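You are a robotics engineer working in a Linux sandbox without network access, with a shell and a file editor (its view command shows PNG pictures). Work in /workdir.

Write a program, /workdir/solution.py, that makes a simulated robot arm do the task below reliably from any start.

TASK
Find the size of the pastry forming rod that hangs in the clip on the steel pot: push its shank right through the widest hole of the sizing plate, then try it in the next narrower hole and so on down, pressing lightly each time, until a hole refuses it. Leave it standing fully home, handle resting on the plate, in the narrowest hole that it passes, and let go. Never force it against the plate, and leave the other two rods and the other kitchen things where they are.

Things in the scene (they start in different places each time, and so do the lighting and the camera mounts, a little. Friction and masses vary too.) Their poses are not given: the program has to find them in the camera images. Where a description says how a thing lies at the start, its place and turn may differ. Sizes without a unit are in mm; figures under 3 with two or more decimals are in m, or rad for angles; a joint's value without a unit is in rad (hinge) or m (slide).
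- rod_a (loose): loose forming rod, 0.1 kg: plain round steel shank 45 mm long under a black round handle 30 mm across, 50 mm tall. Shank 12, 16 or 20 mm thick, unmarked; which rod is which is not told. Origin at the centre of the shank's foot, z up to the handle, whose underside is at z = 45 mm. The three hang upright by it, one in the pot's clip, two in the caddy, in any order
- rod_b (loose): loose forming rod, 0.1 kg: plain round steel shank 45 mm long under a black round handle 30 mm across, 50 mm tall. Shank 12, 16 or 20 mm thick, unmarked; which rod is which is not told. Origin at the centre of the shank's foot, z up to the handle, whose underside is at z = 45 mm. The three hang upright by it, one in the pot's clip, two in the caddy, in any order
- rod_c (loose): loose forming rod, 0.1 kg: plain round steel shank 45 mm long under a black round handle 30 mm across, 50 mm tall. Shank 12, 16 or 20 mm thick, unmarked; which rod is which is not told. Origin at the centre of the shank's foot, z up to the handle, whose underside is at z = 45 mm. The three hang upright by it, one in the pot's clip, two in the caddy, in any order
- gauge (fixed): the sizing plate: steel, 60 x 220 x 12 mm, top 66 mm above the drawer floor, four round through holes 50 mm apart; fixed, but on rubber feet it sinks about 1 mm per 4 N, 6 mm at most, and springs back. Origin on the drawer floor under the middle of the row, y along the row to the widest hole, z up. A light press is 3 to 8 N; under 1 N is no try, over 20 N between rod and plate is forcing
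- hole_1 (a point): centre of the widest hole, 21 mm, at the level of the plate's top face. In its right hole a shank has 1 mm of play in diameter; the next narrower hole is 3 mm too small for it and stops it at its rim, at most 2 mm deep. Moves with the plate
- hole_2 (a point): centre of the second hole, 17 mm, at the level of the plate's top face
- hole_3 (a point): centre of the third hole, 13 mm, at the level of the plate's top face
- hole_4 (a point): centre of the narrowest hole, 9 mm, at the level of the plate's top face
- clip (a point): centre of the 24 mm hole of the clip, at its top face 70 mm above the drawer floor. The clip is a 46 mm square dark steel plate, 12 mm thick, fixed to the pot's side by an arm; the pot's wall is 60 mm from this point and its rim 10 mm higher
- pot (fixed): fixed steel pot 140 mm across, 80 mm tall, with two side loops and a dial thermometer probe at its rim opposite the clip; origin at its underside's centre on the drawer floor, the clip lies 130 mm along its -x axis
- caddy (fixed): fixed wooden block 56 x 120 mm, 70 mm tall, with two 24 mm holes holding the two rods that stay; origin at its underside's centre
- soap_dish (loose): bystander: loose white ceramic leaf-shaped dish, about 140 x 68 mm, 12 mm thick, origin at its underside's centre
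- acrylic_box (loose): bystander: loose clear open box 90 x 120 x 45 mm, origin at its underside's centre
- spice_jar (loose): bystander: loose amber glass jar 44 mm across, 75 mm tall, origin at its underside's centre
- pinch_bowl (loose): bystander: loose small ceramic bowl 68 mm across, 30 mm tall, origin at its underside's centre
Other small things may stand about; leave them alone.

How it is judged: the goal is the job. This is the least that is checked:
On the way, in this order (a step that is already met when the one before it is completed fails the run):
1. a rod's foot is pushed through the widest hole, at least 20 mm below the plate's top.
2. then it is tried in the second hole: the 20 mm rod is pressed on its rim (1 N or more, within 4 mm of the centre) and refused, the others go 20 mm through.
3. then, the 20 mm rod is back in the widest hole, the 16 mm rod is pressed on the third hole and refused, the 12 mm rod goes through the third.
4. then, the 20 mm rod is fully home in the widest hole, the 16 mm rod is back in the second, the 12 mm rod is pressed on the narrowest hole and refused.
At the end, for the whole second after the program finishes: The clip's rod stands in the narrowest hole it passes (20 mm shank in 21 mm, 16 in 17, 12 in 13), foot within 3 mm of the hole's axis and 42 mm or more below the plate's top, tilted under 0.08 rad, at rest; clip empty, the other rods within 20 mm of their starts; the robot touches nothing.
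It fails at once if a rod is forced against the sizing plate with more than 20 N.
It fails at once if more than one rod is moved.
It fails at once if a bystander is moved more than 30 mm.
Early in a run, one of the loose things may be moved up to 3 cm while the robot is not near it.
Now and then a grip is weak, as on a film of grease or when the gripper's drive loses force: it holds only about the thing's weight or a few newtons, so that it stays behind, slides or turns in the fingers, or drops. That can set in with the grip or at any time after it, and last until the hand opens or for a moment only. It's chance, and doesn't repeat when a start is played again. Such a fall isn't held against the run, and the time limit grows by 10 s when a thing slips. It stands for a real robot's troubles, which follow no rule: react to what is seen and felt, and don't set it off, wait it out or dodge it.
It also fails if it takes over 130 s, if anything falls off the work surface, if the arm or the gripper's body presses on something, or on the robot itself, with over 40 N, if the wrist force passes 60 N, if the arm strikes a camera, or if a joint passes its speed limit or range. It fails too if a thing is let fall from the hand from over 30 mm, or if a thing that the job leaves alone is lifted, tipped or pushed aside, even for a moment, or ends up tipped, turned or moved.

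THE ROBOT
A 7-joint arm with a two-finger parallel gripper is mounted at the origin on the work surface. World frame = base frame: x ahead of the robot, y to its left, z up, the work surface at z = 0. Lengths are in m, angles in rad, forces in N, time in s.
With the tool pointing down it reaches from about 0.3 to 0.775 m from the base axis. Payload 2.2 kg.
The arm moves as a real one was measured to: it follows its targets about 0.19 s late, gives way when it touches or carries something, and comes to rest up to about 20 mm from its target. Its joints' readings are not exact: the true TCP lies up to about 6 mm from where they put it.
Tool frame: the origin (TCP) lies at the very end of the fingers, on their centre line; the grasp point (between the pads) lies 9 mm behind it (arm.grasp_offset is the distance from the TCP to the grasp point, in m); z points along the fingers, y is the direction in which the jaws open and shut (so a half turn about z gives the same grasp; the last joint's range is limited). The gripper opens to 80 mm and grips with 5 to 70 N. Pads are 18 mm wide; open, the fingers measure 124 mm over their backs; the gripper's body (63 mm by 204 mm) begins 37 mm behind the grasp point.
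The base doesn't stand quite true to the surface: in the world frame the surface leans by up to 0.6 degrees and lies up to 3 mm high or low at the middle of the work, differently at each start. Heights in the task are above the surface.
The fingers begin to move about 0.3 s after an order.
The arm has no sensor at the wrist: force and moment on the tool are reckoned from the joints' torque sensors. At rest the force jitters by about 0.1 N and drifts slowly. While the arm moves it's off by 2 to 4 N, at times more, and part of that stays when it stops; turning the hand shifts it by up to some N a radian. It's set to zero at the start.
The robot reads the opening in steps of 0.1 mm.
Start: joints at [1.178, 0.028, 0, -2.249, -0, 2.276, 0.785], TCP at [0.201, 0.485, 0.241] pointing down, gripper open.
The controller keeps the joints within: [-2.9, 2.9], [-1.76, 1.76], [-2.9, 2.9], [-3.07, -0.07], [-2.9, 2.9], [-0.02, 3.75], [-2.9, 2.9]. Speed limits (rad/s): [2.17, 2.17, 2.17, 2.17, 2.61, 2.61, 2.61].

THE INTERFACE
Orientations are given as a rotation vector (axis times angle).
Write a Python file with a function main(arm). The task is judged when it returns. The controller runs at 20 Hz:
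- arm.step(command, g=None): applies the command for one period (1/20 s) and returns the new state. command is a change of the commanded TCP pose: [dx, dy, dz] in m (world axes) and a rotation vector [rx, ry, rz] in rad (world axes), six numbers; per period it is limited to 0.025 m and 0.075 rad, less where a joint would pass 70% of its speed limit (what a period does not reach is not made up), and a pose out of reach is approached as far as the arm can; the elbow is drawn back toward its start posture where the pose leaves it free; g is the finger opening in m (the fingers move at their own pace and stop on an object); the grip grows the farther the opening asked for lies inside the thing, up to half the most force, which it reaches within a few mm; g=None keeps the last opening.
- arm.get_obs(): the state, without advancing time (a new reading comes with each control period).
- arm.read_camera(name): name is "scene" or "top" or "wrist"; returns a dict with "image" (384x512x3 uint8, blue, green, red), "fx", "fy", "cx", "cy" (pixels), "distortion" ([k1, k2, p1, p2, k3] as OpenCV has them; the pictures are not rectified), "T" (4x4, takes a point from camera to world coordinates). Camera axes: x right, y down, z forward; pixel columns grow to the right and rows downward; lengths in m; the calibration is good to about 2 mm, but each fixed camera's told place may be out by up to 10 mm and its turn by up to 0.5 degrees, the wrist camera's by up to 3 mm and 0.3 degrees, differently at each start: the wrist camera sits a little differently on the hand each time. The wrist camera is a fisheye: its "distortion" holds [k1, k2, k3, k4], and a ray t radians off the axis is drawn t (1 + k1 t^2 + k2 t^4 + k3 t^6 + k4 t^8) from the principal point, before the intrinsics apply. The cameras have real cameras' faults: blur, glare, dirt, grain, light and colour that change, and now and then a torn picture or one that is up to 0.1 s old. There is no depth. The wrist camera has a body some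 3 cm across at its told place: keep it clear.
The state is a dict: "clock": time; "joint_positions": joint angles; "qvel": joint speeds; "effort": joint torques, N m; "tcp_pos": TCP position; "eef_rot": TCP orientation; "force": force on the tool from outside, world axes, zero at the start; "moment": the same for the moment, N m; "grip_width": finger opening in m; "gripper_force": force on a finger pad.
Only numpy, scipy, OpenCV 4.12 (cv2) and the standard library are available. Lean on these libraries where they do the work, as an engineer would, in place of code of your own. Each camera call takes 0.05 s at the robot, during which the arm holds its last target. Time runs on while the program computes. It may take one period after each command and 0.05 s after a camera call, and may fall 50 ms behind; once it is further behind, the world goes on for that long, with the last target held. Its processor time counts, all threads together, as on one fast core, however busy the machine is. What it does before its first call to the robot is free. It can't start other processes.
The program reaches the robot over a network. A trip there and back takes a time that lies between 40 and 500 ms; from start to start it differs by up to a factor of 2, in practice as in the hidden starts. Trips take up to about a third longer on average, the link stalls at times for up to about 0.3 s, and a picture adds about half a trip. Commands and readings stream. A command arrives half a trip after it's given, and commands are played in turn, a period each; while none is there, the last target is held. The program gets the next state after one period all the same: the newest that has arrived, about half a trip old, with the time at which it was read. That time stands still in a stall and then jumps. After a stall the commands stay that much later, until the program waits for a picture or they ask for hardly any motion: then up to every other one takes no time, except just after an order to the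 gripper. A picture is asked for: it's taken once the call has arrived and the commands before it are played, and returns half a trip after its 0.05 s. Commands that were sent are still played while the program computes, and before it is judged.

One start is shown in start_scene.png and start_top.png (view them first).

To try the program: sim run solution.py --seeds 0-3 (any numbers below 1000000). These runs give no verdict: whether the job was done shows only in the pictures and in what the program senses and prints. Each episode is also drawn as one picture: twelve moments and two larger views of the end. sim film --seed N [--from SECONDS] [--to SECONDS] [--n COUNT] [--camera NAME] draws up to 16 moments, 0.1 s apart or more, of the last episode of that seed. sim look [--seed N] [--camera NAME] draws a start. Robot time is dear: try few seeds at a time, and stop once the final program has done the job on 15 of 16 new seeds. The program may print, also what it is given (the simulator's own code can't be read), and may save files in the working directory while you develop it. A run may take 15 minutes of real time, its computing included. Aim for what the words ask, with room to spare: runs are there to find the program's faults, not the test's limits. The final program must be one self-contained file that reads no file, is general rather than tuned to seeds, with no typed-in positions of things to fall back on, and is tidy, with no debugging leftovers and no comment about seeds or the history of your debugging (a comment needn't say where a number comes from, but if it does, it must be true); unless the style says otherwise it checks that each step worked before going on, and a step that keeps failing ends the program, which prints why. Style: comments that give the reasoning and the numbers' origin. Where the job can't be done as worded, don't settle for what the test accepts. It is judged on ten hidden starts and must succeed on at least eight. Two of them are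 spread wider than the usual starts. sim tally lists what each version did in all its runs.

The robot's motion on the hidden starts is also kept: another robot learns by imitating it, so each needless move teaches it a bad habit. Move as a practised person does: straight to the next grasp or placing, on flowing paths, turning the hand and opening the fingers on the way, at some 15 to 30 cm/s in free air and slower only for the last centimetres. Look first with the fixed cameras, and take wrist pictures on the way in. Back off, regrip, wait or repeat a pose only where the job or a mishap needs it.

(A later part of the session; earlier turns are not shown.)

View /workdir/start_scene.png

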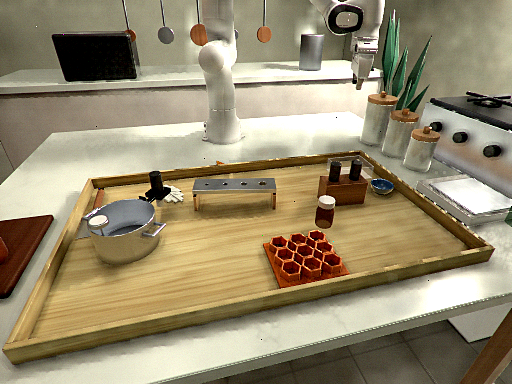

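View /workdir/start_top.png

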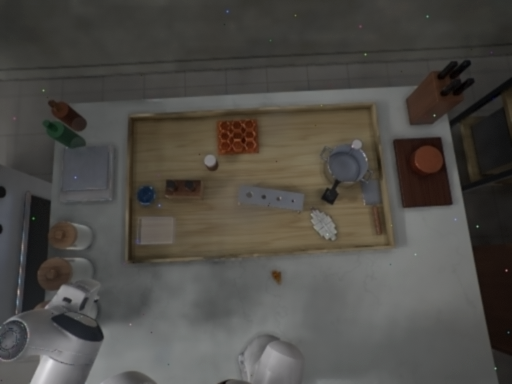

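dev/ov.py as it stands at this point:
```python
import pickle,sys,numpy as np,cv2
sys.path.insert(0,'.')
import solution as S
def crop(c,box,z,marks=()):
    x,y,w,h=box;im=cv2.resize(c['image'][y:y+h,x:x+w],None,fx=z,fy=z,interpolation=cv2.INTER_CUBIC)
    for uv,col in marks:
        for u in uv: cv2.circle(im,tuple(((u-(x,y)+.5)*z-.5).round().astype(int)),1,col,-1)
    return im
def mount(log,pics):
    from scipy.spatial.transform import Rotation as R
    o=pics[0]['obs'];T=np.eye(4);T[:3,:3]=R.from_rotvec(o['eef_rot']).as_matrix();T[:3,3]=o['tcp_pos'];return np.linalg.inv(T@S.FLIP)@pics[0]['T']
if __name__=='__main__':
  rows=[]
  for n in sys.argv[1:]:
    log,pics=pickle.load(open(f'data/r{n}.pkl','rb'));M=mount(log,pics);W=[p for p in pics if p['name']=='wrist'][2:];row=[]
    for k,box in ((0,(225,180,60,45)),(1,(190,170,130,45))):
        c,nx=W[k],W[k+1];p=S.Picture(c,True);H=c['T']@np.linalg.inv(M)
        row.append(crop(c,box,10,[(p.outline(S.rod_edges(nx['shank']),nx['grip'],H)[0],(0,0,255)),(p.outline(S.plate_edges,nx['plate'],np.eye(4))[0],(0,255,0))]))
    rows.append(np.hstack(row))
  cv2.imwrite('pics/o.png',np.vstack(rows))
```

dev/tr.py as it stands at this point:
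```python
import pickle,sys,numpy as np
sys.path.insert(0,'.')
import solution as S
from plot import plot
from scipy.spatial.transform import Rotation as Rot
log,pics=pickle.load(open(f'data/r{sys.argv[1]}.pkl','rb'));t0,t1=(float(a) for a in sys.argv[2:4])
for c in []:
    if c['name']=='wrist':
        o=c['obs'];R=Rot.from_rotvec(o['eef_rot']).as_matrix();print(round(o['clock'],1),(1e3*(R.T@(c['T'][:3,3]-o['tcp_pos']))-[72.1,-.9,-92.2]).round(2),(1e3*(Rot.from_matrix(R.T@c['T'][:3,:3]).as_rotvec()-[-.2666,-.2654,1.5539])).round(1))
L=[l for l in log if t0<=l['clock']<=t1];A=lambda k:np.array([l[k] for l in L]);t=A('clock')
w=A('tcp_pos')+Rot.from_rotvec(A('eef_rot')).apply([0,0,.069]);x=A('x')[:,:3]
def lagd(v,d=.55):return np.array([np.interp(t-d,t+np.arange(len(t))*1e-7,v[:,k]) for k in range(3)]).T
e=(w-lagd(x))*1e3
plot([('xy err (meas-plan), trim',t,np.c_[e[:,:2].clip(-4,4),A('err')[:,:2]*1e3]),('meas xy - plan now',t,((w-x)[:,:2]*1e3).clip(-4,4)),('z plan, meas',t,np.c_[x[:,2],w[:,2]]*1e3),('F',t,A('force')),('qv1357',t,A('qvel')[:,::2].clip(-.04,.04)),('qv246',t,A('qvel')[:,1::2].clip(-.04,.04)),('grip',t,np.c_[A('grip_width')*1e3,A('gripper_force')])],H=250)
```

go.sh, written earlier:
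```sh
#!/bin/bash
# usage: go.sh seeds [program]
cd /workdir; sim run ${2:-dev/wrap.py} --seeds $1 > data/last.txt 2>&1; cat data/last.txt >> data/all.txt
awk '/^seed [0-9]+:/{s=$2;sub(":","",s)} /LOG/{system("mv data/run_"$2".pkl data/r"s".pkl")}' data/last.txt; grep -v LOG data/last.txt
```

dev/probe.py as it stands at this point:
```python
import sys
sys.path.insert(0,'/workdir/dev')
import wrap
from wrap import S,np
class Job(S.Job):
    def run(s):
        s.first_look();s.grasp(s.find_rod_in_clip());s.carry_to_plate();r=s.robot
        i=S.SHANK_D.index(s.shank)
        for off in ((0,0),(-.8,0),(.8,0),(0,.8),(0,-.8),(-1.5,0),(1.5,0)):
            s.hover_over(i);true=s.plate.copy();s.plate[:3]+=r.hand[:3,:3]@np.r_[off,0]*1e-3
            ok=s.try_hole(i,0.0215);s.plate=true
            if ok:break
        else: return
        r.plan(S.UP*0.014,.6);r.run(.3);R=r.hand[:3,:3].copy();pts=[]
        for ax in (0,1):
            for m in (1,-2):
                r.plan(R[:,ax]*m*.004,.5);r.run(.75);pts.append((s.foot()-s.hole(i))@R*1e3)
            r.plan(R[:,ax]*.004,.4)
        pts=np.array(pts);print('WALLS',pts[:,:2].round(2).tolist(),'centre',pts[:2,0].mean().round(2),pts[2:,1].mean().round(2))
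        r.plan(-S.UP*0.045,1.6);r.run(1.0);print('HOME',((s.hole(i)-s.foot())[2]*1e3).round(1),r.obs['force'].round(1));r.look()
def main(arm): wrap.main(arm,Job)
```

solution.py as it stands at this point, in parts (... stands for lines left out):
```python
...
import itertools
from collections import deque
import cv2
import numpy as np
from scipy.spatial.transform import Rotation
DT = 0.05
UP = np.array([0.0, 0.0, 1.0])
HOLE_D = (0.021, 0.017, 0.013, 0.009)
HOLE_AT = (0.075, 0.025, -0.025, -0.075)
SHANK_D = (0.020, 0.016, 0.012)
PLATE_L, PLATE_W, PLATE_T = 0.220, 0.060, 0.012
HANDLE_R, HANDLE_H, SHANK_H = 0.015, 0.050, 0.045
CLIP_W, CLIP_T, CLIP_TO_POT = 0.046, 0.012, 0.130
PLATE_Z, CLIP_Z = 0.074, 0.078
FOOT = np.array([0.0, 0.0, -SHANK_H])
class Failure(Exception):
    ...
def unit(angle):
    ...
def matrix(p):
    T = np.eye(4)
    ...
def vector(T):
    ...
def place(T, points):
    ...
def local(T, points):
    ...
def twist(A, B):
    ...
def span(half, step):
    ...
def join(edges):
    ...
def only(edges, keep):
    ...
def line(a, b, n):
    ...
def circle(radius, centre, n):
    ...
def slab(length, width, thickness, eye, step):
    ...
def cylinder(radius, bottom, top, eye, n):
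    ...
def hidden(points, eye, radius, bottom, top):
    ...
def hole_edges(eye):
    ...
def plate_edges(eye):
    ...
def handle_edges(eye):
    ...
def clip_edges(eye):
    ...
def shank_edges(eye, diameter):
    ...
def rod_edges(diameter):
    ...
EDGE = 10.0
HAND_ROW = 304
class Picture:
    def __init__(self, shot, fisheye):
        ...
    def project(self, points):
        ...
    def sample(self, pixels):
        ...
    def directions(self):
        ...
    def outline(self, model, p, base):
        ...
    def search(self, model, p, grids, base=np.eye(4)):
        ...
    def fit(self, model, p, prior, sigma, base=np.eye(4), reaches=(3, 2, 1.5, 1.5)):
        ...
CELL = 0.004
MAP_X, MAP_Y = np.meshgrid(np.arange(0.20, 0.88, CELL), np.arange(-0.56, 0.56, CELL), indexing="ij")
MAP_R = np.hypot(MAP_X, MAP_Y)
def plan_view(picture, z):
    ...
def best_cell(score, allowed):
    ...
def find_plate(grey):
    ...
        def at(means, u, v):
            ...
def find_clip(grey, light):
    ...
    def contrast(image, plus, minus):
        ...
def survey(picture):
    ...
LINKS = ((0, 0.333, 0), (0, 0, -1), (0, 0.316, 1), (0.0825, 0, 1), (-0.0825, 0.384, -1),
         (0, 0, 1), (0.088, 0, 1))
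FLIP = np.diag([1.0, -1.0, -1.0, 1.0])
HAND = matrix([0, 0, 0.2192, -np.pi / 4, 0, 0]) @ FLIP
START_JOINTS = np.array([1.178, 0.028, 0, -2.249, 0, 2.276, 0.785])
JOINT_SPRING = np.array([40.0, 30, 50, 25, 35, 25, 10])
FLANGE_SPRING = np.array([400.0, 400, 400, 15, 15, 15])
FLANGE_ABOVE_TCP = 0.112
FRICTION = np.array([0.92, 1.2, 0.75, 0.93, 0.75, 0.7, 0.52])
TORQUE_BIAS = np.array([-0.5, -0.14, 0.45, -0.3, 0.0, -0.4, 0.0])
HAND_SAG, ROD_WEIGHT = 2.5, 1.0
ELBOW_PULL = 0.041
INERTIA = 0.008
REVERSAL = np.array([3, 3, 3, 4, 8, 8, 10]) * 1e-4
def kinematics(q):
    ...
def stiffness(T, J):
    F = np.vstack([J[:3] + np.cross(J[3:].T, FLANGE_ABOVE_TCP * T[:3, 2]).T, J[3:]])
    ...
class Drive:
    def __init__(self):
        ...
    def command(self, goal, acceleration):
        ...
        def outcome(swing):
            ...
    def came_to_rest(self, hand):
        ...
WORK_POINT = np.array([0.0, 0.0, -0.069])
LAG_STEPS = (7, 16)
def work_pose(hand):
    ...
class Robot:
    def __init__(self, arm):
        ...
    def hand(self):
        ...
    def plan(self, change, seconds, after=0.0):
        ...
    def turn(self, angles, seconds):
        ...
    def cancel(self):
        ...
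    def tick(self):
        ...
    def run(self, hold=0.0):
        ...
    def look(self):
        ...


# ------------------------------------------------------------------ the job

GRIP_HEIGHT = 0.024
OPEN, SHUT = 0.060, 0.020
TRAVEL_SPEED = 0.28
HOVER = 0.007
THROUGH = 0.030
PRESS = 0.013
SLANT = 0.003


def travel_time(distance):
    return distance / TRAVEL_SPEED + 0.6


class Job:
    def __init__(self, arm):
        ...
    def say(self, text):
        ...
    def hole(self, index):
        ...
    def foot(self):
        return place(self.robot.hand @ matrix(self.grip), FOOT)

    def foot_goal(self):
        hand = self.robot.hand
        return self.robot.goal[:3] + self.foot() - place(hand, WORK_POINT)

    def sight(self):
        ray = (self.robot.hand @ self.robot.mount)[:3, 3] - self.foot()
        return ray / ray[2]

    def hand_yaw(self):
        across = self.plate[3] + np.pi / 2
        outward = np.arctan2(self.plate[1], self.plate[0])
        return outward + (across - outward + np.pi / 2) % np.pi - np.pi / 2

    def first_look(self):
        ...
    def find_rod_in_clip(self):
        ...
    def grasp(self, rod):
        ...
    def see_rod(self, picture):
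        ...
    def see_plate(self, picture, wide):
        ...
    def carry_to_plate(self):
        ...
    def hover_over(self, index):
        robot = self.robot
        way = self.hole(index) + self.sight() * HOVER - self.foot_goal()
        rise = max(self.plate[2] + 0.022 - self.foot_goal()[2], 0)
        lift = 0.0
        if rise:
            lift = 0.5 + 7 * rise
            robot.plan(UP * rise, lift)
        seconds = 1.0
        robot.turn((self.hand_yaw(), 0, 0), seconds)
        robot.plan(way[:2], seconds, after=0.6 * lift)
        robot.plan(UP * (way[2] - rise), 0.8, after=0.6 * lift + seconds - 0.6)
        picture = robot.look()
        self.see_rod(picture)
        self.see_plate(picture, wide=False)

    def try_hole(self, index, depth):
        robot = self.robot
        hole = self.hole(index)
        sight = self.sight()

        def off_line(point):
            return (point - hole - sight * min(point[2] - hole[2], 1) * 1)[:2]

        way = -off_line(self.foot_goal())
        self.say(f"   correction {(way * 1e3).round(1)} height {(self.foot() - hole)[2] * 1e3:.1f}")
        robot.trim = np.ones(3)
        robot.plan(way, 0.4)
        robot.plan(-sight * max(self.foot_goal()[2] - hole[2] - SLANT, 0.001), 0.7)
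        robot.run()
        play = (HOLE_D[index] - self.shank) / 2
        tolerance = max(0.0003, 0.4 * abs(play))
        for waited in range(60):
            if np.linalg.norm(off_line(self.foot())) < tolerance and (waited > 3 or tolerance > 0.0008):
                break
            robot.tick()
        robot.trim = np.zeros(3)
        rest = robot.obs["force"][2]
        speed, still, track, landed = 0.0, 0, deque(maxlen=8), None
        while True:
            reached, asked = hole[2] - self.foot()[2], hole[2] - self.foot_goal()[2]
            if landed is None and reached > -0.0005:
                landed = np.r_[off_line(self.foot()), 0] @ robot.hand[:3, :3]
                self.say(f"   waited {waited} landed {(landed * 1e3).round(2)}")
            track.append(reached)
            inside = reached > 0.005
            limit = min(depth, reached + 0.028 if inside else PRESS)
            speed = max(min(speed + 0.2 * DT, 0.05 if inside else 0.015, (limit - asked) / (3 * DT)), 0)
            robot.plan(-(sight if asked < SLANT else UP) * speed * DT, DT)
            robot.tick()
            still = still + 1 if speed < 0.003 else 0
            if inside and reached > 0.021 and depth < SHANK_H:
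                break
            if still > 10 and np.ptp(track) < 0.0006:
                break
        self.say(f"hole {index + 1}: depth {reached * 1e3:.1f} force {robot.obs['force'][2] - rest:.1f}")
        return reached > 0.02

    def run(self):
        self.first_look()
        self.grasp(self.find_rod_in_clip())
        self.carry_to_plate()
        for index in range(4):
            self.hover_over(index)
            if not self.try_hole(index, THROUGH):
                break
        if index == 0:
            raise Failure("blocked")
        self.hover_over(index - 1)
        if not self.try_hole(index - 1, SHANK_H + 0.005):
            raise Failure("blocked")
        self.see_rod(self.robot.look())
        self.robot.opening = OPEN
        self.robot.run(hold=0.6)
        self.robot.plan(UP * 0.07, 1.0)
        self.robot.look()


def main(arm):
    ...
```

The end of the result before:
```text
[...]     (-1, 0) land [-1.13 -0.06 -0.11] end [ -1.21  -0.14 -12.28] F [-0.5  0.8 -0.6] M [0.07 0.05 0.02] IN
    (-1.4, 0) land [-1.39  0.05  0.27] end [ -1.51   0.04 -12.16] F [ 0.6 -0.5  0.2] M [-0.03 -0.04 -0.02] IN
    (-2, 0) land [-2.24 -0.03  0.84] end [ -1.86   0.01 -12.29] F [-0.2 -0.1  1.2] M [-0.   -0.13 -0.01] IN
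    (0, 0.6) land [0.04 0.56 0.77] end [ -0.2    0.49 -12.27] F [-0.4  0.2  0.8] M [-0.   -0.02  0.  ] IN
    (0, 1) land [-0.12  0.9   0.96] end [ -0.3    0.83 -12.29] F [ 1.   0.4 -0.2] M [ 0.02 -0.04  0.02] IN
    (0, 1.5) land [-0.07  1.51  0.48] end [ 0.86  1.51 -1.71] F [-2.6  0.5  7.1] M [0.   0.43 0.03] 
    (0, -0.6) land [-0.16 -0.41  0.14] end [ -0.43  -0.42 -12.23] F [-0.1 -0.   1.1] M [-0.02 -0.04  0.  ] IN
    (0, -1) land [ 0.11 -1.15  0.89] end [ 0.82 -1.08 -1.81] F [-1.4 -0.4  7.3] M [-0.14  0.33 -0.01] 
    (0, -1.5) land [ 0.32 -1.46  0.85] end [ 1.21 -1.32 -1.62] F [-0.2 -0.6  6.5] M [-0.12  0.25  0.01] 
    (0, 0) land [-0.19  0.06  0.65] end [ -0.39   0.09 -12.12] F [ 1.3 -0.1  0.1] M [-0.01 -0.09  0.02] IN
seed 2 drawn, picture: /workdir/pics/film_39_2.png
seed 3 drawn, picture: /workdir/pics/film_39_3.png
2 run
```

```bash
cd /workdir; python3 - <<'E'
s=open('solution.py').read()
def rep(a,b):
    global s
    assert s.count(a)==1,a
    s=s.replace(a,b)
rep("self.sight() * HOVER","UP * HOVER");rep("HOVER = 0.007","HOVER = 0.011");rep("SLANT = 0.003","GATE = 0.003")
a=s.index("    def sight(self)");b=s.index("    def hand_yaw");s=s[:a]+s[b:]
a=s.index("        sight = self.sight()");b=s.index("    def run(self):\n        self.first")
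s=s[:a]+'''        way = hole - self.foot_goal()
        self.say(f"   correction {(way * 1e3).round(1)}")
        robot.trim = np.array([1.0, 1.0, 0.0])
        robot.plan(way[:2], 0.3)
        tolerance = max(0.0005, 0.3 * abs(HOLE_D[index] - self.shank))
        rest = robot.obs["force"][2]
        speed, still, track, landed, aligned, waited = 0.0, 0, deque(maxlen=8), None, False, 0
        while True:
            reached, asked = hole[2] - self.foot()[2], hole[2] - self.foot_goal()[2]
            miss = (self.foot() - hole)[:2]
            if not aligned:
                waited += 1
                aligned = reached > way[2] + 0.002 and np.linalg.norm(miss) < tolerance or waited > 80
            if landed is None and reached > -0.0005:
                robot.trim = np.zeros(3)
                landed = np.r_[miss, 0] @ robot.hand[:3, :3]
                self.say(f"   waited {waited} landed {(landed * 1e3).round(2)}")
            track.append(reached)
            inside = reached > 0.005
            limit = min(depth, reached + 0.028 if inside else PRESS if aligned else -GATE)
            speed = max(min(speed + 0.2 * DT, 0.05 if inside else 0.015 if aligned else 0.011, (limit - asked) / (3 * DT)), 0)
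            robot.plan(-UP * speed * DT, DT)
            robot.tick()
            still = still + 1 if speed < 0.003 and aligned else 0
            if inside and reached > 0.021 and depth < SHANK_H:
                break
            if still > 10 and np.ptp(track) < 0.0006:
                break
        self.say(f"hole {index + 1}: depth {reached * 1e3:.1f} force {robot.obs['force'][2] - rest:.1f}")
        return reached > 0.02

'''+s[b:]
open('solution.py','w').write(s)
p=open('dev/probe.py').read()
p=p.replace("((0,0),(-.8,0),(.8,0),(0,.8),(0,-.8),(-1.5,0),(1.5,0))","((-2,0),(-3,0),(-1,0),(-2,1),(-2,-1))")
p=p.replace("r.plan(-S.UP*0.045,1.6);r.run(1.0)","f0=r.obs['force'][2];r.plan(-S.UP*0.045,1.6);r.run(1.0)").replace("r.obs['force'].round(1))","round(r.obs['force'][2]-f0,1))").replace("m*.004","m*.003").replace("*.004,.4","*.003,.4")
open('dev/probe.py','w').write(p)
E
dev/go.sh 5-12 dev/probe.py | grep -v drawn | tee data/probe2.txt; for i in $(seq 5 12); do cp data/r$i.pkl data/p$i.pkl; done
```

```text
seed 5: ran (28.11 s, 0.22 s of it while the program computed)
  peaks (forces smoothed over 0.04 s; joint_speed as a share of its limit): {'wrist_N': 3.84, 'joint_speed': 0.34}
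  printed:
      5.6 s  clip [ 0.5484 -0.237   0.0733 -0.4074 -0.0013 -0.    ] 0.64 0.76 rod [0.0002 0.0002 0.    ] 0.69
      7.9 s  grip [ 0.0002 -0.0003 -0.0234  0.     -0.0028  0.0006] 0.029298
     11.6 s  shank 0.016 [0.08 0.94 0.  ] grip [-0.0004 -0.0015 -0.0235  0.     -0.0075 -0.0008]
     11.6 s     plate [ 0.5108  0.1227  0.0726  1.4042 -0.0007  0.0014] 0.92
     13.8 s     rod [ 0.1 -0.2 -0.5] 0.64
     13.8 s     plate [ 0.5103  0.1229  0.0721  1.4043 -0.0005  0.001 ] 0.94
     13.8 s     correction [  1.6   1.6 -10. ]
     15.6 s     waited 19 landed [ 0.05  0.05 -0.  ]
     17.2 s  hole 2: depth 21.2 force 1.5
    WALLS [[-0.04, 0.16], [-2.79, 0.22], [-1.47, 1.01], [-1.54, -0.85]] centre -1.41 0.08
    HOME 45.8 5.3
seed 6: ran (26.57 s, 0.21 s of it while the program computed)
  peaks (forces smoothed over 0.04 s; joint_speed as a share of its limit): {'wrist_N': 4.91, 'joint_speed': 0.34}
  printed:
      5.2 s  clip [ 0.5554 -0.2451  0.0811 -0.0094 -0.0003  0.0003] 0.62 0.66 rod [ 0.0002  0.0001 -0.    ] 0.60
      7.3 s  grip [ 0.0018 -0.0011 -0.0229  0.     -0.0034  0.0009] 0.029526
     10.4 s  shank 0.02 [0.8  0.27 0.04] grip [ 0.0012 -0.0018 -0.0225  0.     -0.0066  0.0006]
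     10.4 s     plate [ 0.4371  0.0049  0.0796  1.4802 -0.0011  0.0015] 0.78
     12.5 s     rod [-0.6 -0.4 -1. ] 0.64
     12.5 s     plate [ 0.4387  0.006   0.08    1.4757 -0.0011  0.0073] 0.87
     12.5 s     correction [ 4.3  2.2 -8.5]
     14.5 s     waited 27 landed [0.83 0.26 0.  ]
     16.0 s  hole 1: depth 21.4 force -1.3
    WALLS [[-0.42, -0.27], [-3.3, -0.29], [-1.81, 0.56], [-2.13, -1.45]] centre -1.86 -0.45
    HOME 47.3 6.6
seed 7: ran (29.44 s, 0.23 s of it while the program computed)
  peaks (forces smoothed over 0.04 s; joint_speed as a share of its limit): {'wrist_N': 3.08, 'joint_speed': 0.31}
  printed:
      5.6 s  clip [ 0.4494 -0.189   0.0756  0.3599 -0.001   0.0002] 0.75 0.83 rod [ 0.      0.0001 -0.    ] 0.81
      8.0 s  grip [-0.0002 -0.0005 -0.0239  0.     -0.0017  0.0005] 0.029298
     11.8 s  shank 0.02 [0.5  0.14 0.1 ] grip [-0.0006  0.0008 -0.0231  0.      0.0021 -0.0018]
     11.8 s     plate [ 0.5117  0.1745  0.0786  1.3624 -0.0006 -0.0004] 0.88
     14.1 s     rod [ 0.6 -0.3  0.6] 0.54
     14.1 s     plate [ 0.5117  0.1736  0.0769  1.3644 -0.0009 -0.0008] 0.81
     14.1 s     correction [  2.2   1.6 -10.8]
     16.6 s     waited 34 landed [0.48 0.4  0.  ]
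     18.4 s  hole 1: depth 21.0 force 1.0
    WALLS [[-0.22, 0.52], [-2.82, 0.59], [-1.64, 1.67], [-1.59, -0.17]] centre -1.52 0.75
    HOME 46.2 5.7
seed 8: ran (29.21 s, 0.28 s of it while the program computed)
  peaks (forces smoothed over 0.04 s; joint_speed as a share of its limit): {'wrist_N': 4.1, 'joint_speed': 0.38}
  printed:
      6.0 s  clip [ 0.5101 -0.3201  0.0764 -0.1019 -0.0023 -0.0003] 0.77 0.73 rod [0.0001 0.0002 0.    ] 0.76
      8.3 s  grip [ 0.0012 -0.0011 -0.0232  0.     -0.0037  0.0028] 0.029298
     12.0 s  shank 0.02 [0.58 0.27 0.07] grip [ 0.0016  0.0003 -0.0222  0.     -0.0088  0.0013]
     12.0 s     plate [ 0.4767  0.0698  0.0755  1.8063 -0.0011  0.0064] 0.92
     14.2 s     rod [ 0.1 -0.5  0.4] 0.69
     14.2 s     plate [ 0.4773  0.071   0.0755  1.8059 -0.0003  0.0104] 0.86
     14.2 s     correction [ 3.4  2.2 -9.8]
     16.8 s     waited 35 landed [ 0.18  0.07 -0.  ]
     18.4 s  hole 1: depth 21.1 force -0.1
    WALLS [[-0.32, 0.65], [-2.94, 0.67], [-1.68, 1.81], [-1.97, -0.16]] centre -1.63 0.83
    HOME 47.7 5.2
seed 9: ran (26.83 s, 0.22 s of it while the program computed)
  peaks (forces smoothed over 0.04 s; joint_speed as a share of its limit): {'wrist_N': 4.26, 'joint_speed': 0.37}
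  printed:
      5.4 s  clip [ 0.5324 -0.3842  0.0769  0.5389 -0.0018  0.0005] 0.69 0.61 rod [-0.0001  0.0003 -0.    ] 0.60
      7.5 s  grip [ 0.0012 -0.0012 -0.0228  0.     -0.0042  0.003 ] 0.029298
     10.7 s  shank 0.016 [0.43 0.91 0.38] grip [ 0.0014 -0.0023 -0.022   0.     -0.0144  0.0016]
     10.7 s     plate [ 0.5943 -0.0632  0.0742  1.7978 -0.0003  0.008 ] 0.91
     12.7 s     rod [ 0.2 -0.2  0.2] 0.53
     12.7 s     plate [ 0.5944 -0.0629  0.0743  1.797   0.0006  0.0123] 0.95
     12.7 s     correction [ 2.6  0.1 -9.4]
     14.8 s     waited 29 landed [ 0.35  0.09 -0.  ]
     16.3 s  hole 2: depth 21.1 force -0.5
    WALLS [[-0.62, 0.61], [-3.21, 0.59], [-2.21, 1.46], [-1.77, -0.51]] centre -1.92 0.48
    HOME 48.0 5.8
seed 10: ran (29.86 s, 0.22 s of it while the program computed)
  peaks (forces smoothed over 0.04 s; joint_speed as a share of its limit): {'wrist_N': 7.45, 'joint_speed': 0.34}
  printed:
      6.2 s  clip [ 0.5588 -0.3677  0.0742  0.4193 -0.0002  0.0007] 0.72 0.73 rod [ 0.0001 -0.     -0.    ] 0.76
      8.6 s  grip [ 0.002  -0.0004 -0.0227  0.     -0.0035  0.0006] 0.029298
     12.2 s  shank 0.016 [0.38 0.64 0.26] grip [ 0.0009  0.0007 -0.0223  0.     -0.0067 -0.0019]
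     12.2 s     plate [ 0.4924 -0.0487  0.0751  1.3003 -0.0003  0.0044] 0.85
     14.5 s     rod [0.7 0.  0.2] 0.67
     14.5 s     plate [ 0.4924 -0.0485  0.0744  1.3008 -0.0003  0.006 ] 0.89
     14.5 s     correction [  2.4   0.4 -10.1]
     17.1 s     waited 34 landed [ 0.34  0.31 -0.  ]
     18.7 s  hole 2: depth 21.2 force 0.3
    WALLS [[-1.03, -0.85], [-3.63, -0.68], [-2.28, -0.12], [-2.53, -2.09]] centre -2.33 -1.11
    HOME 42.7 8.5
seed 11: ran (26.77 s, 0.25 s of it while the program computed)
  peaks (forces smoothed over 0.04 s; joint_speed as a share of its limit): {'wrist_N': 4.09, 'joint_speed': 0.3}
  printed:
      5.0 s  clip [ 0.5173 -0.16    0.0749 -0.3131 -0.0021  0.    ] 0.67 0.70 rod [ 0.0002  0.0003 -0.    ] 0.62
      7.3 s  grip [-0.     -0.0007 -0.0234  0.     -0.0018 -0.0004] 0.029298
     10.2 s  shank 0.012 [0.04 0.44 0.9 ] grip [-0.0013 -0.0016 -0.0233  0.     -0.0102 -0.0034]
     10.2 s     plate [ 0.5654  0.0477  0.0715  1.1992 -0.0003  0.0069] 0.98
     12.3 s     rod [-0.1  0.  -1. ] 0.66
     12.3 s     plate [ 0.5645  0.048   0.07    1.1989 -0.0015  0.0133] 0.88
     12.3 s     correction [ -0.5   1.1 -10.7]
     14.5 s     waited 30 landed [-0.08 -0.13 -0.  ]
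     16.1 s  hole 3: depth 21.2 force -0.4
    WALLS [[-0.22, 0.21], [-2.95, 0.44], [-1.87, 1.2], [-1.69, -0.81]] centre -1.58 0.19
    HOME 45.7 5.7
seed 12: ran (26.62 s, 0.19 s of it while the program computed)
  peaks (forces smoothed over 0.04 s; joint_speed as a share of its limit): {'wrist_N': 3.12, 'joint_speed': 0.36}
  printed:
      5.2 s  clip [ 0.499  -0.2993  0.0823 -0.1559 -0.0021 -0.0003] 0.70 0.73 rod [0.0002 0.0003 0.    ] 0.66
      7.4 s  grip [ 0.0038 -0.0017 -0.0229  0.     -0.0033  0.0009] 0.029298
     10.5 s  shank 0.02 [0.8  0.08 0.04] grip [ 0.0035 -0.0008 -0.0234  0.     -0.0112  0.0002]
     10.5 s     plate [ 0.5925 -0.0176  0.0779  1.3186 -0.0002  0.0068] 0.86
     12.5 s     rod [-0.1 -0.1 -0.3] 0.68
     12.5 s     plate [ 0.5926 -0.0173  0.0781  1.319  -0.0016  0.0091] 0.95
     12.5 s     correction [ 2.5  1.2 -9.5]
     14.5 s     waited 27 landed [0.58 0.15 0.  ]
     16.0 s  hole 1: depth 21.1 force 0.2
    WALLS [[-0.06, 0.2], [-2.71, 0.24], [-1.48, 1.3], [-1.52, -0.53]] centre -1.38 0.38
    HOME 46.1 2.7
8 run
```

```bash
cd /workdir; cat > dev/ev.py <<'E'
import pickle,sys,numpy as np,cv2
sys.path.insert(0,'.')
import solution as S
from ov import mount,crop
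np.set_printoptions(precision=2,suppress=True,linewidth=190)
GT={1:(-1.77,.81,48.2-1.2),2:(-2.42,.13,47.6-1.2),3:(-2.49,.03,47.2-1),4:(-1.72,.16,46.7-1),5:(-1.41,.08,45.8-1.3),6:(-1.86,-.45,47.3-1.6),7:(-1.52,.75,46.2-1.4),8:(-1.63,.83,47.7-1.3),9:(-1.92,.48,48-1.4),10:(-2.33,-1.11,np.nan),11:(-1.58,.19,45.7-1.4),12:(-1.38,.38,46.1-.7)}
D={}
for n in GT:
    log,pics=pickle.load(open(f'data/p{n}.pkl','rb'));M=mount(log,pics);W=[p for p in pics if p['name']=='wrist']
    def P(c):p=S.Picture(c,True);p.hand=c['T']@np.linalg.inv(M);return p
    D[n]=dict(sv=P(W[2]),hv=P(W[-2]),g0=W[2]['grip'],g=W[-1]['grip'],pl=W[-1]['plate'],pl0=W[-2]['plate'],d=W[-1]['shank'],pl_sv=W[3]['plate'],c=W)
def err(n,g,pl):
    d=D[n];i=S.SHANK_D.index(d['d']);h=lambda p:S.place(S.matrix(p),np.array([S.HOLE_AT[i],0,0]));f=lambda g:S.place(S.matrix(g),S.FOOT)
    return np.array([GT[n][0],GT[n][1],45-GT[n][2]])+1e3*((h(d['pl'])-h(pl))@d['hv'].hand[:3,:3]+f(g)-f(d['g']))
def foot(d,pic,g):
    pic.rod=None;return pic.fit(lambda e:S.shank_edges(e,d['d']),g,g,(.003,.003,1e-5,1e-5,1e-5,1e-5),pic.hand,(2,1.5,1.5))[0]
def plate(d,g,model,sig,first=True):
    pic=d['hv'];pic.rod,pic.shank=pic.hand@S.matrix(g),d['d']
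    p=pic.fit(S.plate_edges,d['pl0'],d['pl0'],(1,1,.01,1,.005,.005),reaches=(4,3,2))[0]
    pr=p.copy();pr[4:]=0
    return pic.fit(model,p,pr,sig)[0]
def far(eye):
    s=S.slab(S.PLATE_L,S.PLATE_W,S.PLATE_T,eye,.004);return S.join([S.only(s,s[0][:,2]==0),S.hole_edges(eye)])
if __name__=='__main__':
  G={'as run':lambda d:d['g'],'survey foot':lambda d:foot(d,d['sv'],d['g']),'hover foot':lambda d:foot(d,d['hv'],d['g'])}
  PL={'as run':lambda d,g:d['pl'],'holes':lambda d,g:plate(d,g,S.hole_edges,(.01,.01,.01,.03,.002,.002)),'all':lambda d,g:plate(d,g,S.plate_edges,(.01,.01,.01,.03,.002,.002)),'far':lambda d,g:plate(d,g,far,(.01,.01,.01,.03,.002,.002)),'far tilt':lambda d,g:plate(d,g,far,(.01,.01,.01,.03,.006,.006))}
  for a,fg in G.items():
    for b,fp in PL.items():
        E=np.array([err(n,g:=fg(D[n]),fp(D[n],g)) for n in D]);print(f'{a:12}{b:9}',np.nanmean(E,0),np.nanstd(E,0),'x',E[:,0],'y',E[:,1])
E
python3 dev/ev.py; python3 dev/tr.py 10 14 28
```

View /workdir/pics/o.png

```text
as run      as run    [-1.84  0.19 -0.73] [0.37 0.53 0.85] x [-1.77 -2.42 -2.49 -1.72 -1.41 -1.86 -1.52 -1.63 -1.92 -2.33 -1.58 -1.38] y [ 0.81  0.13  0.03  0.16  0.08 -0.45  0.75  0.83  0.48 -1.11  0.19  0.38]
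as run      holes     [-1.95  0.2  -1.05] [0.51 0.51 1.32] x [-1.76 -2.36 -3.11 -1.42 -1.42 -2.11 -1.48 -2.18 -2.11 -2.39 -1.26 -1.77] y [ 0.56  0.22 -0.26  0.35  0.1  -0.46  0.77  0.67  0.75 -0.99  0.42  0.29]
as run      all       [-1.94  0.33 -1.16] [0.37 0.49 1.11] x [-1.86 -2.02 -2.69 -1.65 -1.53 -1.8  -2.08 -2.03 -1.89 -2.59 -1.47 -1.65] y [ 0.94  0.31  0.21  0.49  0.09 -0.27  0.45  0.79  0.86 -0.9   0.53  0.44]
as run      far       [-1.99  0.4  -1.21] [0.45 0.51 1.08] x [-2.57 -1.91 -2.91 -1.47 -1.54 -2.18 -1.66 -2.06 -1.98 -2.49 -1.41 -1.71] y [ 1.09  0.33  0.28  0.58  0.09 -0.15  0.49  0.91  0.91 -0.85  0.68  0.46]
as run      far tilt  [-1.96  0.3  -1.11] [0.38 0.49 0.96] x [-2.6  -2.   -2.66 -1.91 -1.55 -1.83 -1.66 -1.71 -1.95 -2.42 -1.64 -1.54] y [ 0.74  0.18  0.23  0.6   0.09 -0.22  0.5   0.81  0.74 -1.    0.54  0.39]
survey foot as run    [-1.5   0.05 -0.73] [0.45 0.57 0.85] x [-1.49 -2.26 -1.85 -1.29 -1.33 -0.83 -1.19 -1.47 -1.94 -2.23 -1.03 -1.13] y [ 0.67  0.05  0.23 -0.17  0.04 -0.62  1.11  0.33  0.17 -1.24 -0.14  0.13]
survey foot holes     [-1.61  0.06 -1.05] [0.56 0.53 1.31] x [-1.48 -2.2  -2.47 -0.99 -1.34 -1.08 -1.15 -1.99 -2.12 -2.29 -0.7  -1.52] y [ 0.42  0.14 -0.06  0.02  0.06 -0.65  1.13  0.23  0.45 -1.11  0.09  0.01]
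survey foot all       [-1.61  0.18 -1.17] [0.46 0.49 1.1 ] x [-1.58 -1.86 -2.05 -1.22 -1.45 -0.78 -1.75 -1.88 -1.91 -2.49 -0.94 -1.4 ] y [ 0.81  0.22  0.41  0.16  0.05 -0.44  0.81  0.29  0.55 -1.02  0.22  0.17]
survey foot far       [-1.66  0.26 -1.22] [0.49 0.49 1.07] x [-2.29 -1.75 -2.27 -1.04 -1.46 -1.16 -1.34 -1.89 -1.99 -2.38 -0.9  -1.44] y [ 0.95  0.25  0.49  0.25  0.05 -0.3   0.86  0.42  0.6  -0.97  0.37  0.21]
survey foot far tilt  [-1.62  0.16 -1.11] [0.46 0.49 0.95] x [-2.31 -1.84 -2.02 -1.47 -1.47 -0.8  -1.34 -1.54 -1.97 -2.32 -1.1  -1.28] y [ 0.6   0.09  0.44  0.27  0.05 -0.39  0.86  0.31  0.44 -1.12  0.22  0.14]
hover foot  as run    [-1.31  0.05 -0.73] [0.52 0.71 0.85] x [-0.37 -1.86 -1.44 -1.94 -0.74 -2.04 -0.86 -1.52 -1.75 -1.28 -0.74 -1.15] y [ 1.85  0.34 -0.1  -0.32 -0.09 -0.93  0.49  0.22 -0.17 -1.09  0.23  0.2 ]
hover foot  holes     [-1.41  0.06 -1.05] [0.64 0.65 1.31] x [-0.36 -1.8  -2.06 -1.64 -0.74 -2.28 -0.79 -2.04 -1.94 -1.35 -0.43 -1.55] y [ 1.57  0.43 -0.39 -0.13 -0.08 -0.94  0.48  0.12  0.1  -0.97  0.47  0.09]
hover foot  all       [-1.43  0.2  -1.17] [0.46 0.7  1.1 ] x [-0.61 -1.46 -1.65 -1.87 -0.85 -1.98 -1.44 -1.92 -1.73 -1.54 -0.64 -1.42] y [ 2.05  0.52  0.08  0.01 -0.09 -0.73  0.17  0.18  0.2  -0.88  0.61  0.26]
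hover foot  far       [-1.47  0.27 -1.23] [0.48 0.71 1.06] x [-1.17 -1.35 -1.86 -1.69 -0.87 -2.39 -1.   -1.94 -1.81 -1.43 -0.63 -1.48] y [ 2.13  0.54  0.15  0.11 -0.09 -0.67  0.23  0.31  0.25 -0.84  0.78  0.29]
hover foot  far tilt  [-1.42  0.16 -1.11] [0.4  0.65 0.95] x [-1.19 -1.44 -1.61 -2.12 -0.87 -2.   -1.   -1.59 -1.78 -1.36 -0.8  -1.3 ] y [ 1.78  0.39  0.1   0.12 -0.09 -0.71  0.22  0.2   0.08 -1.02  0.61  0.22]
```

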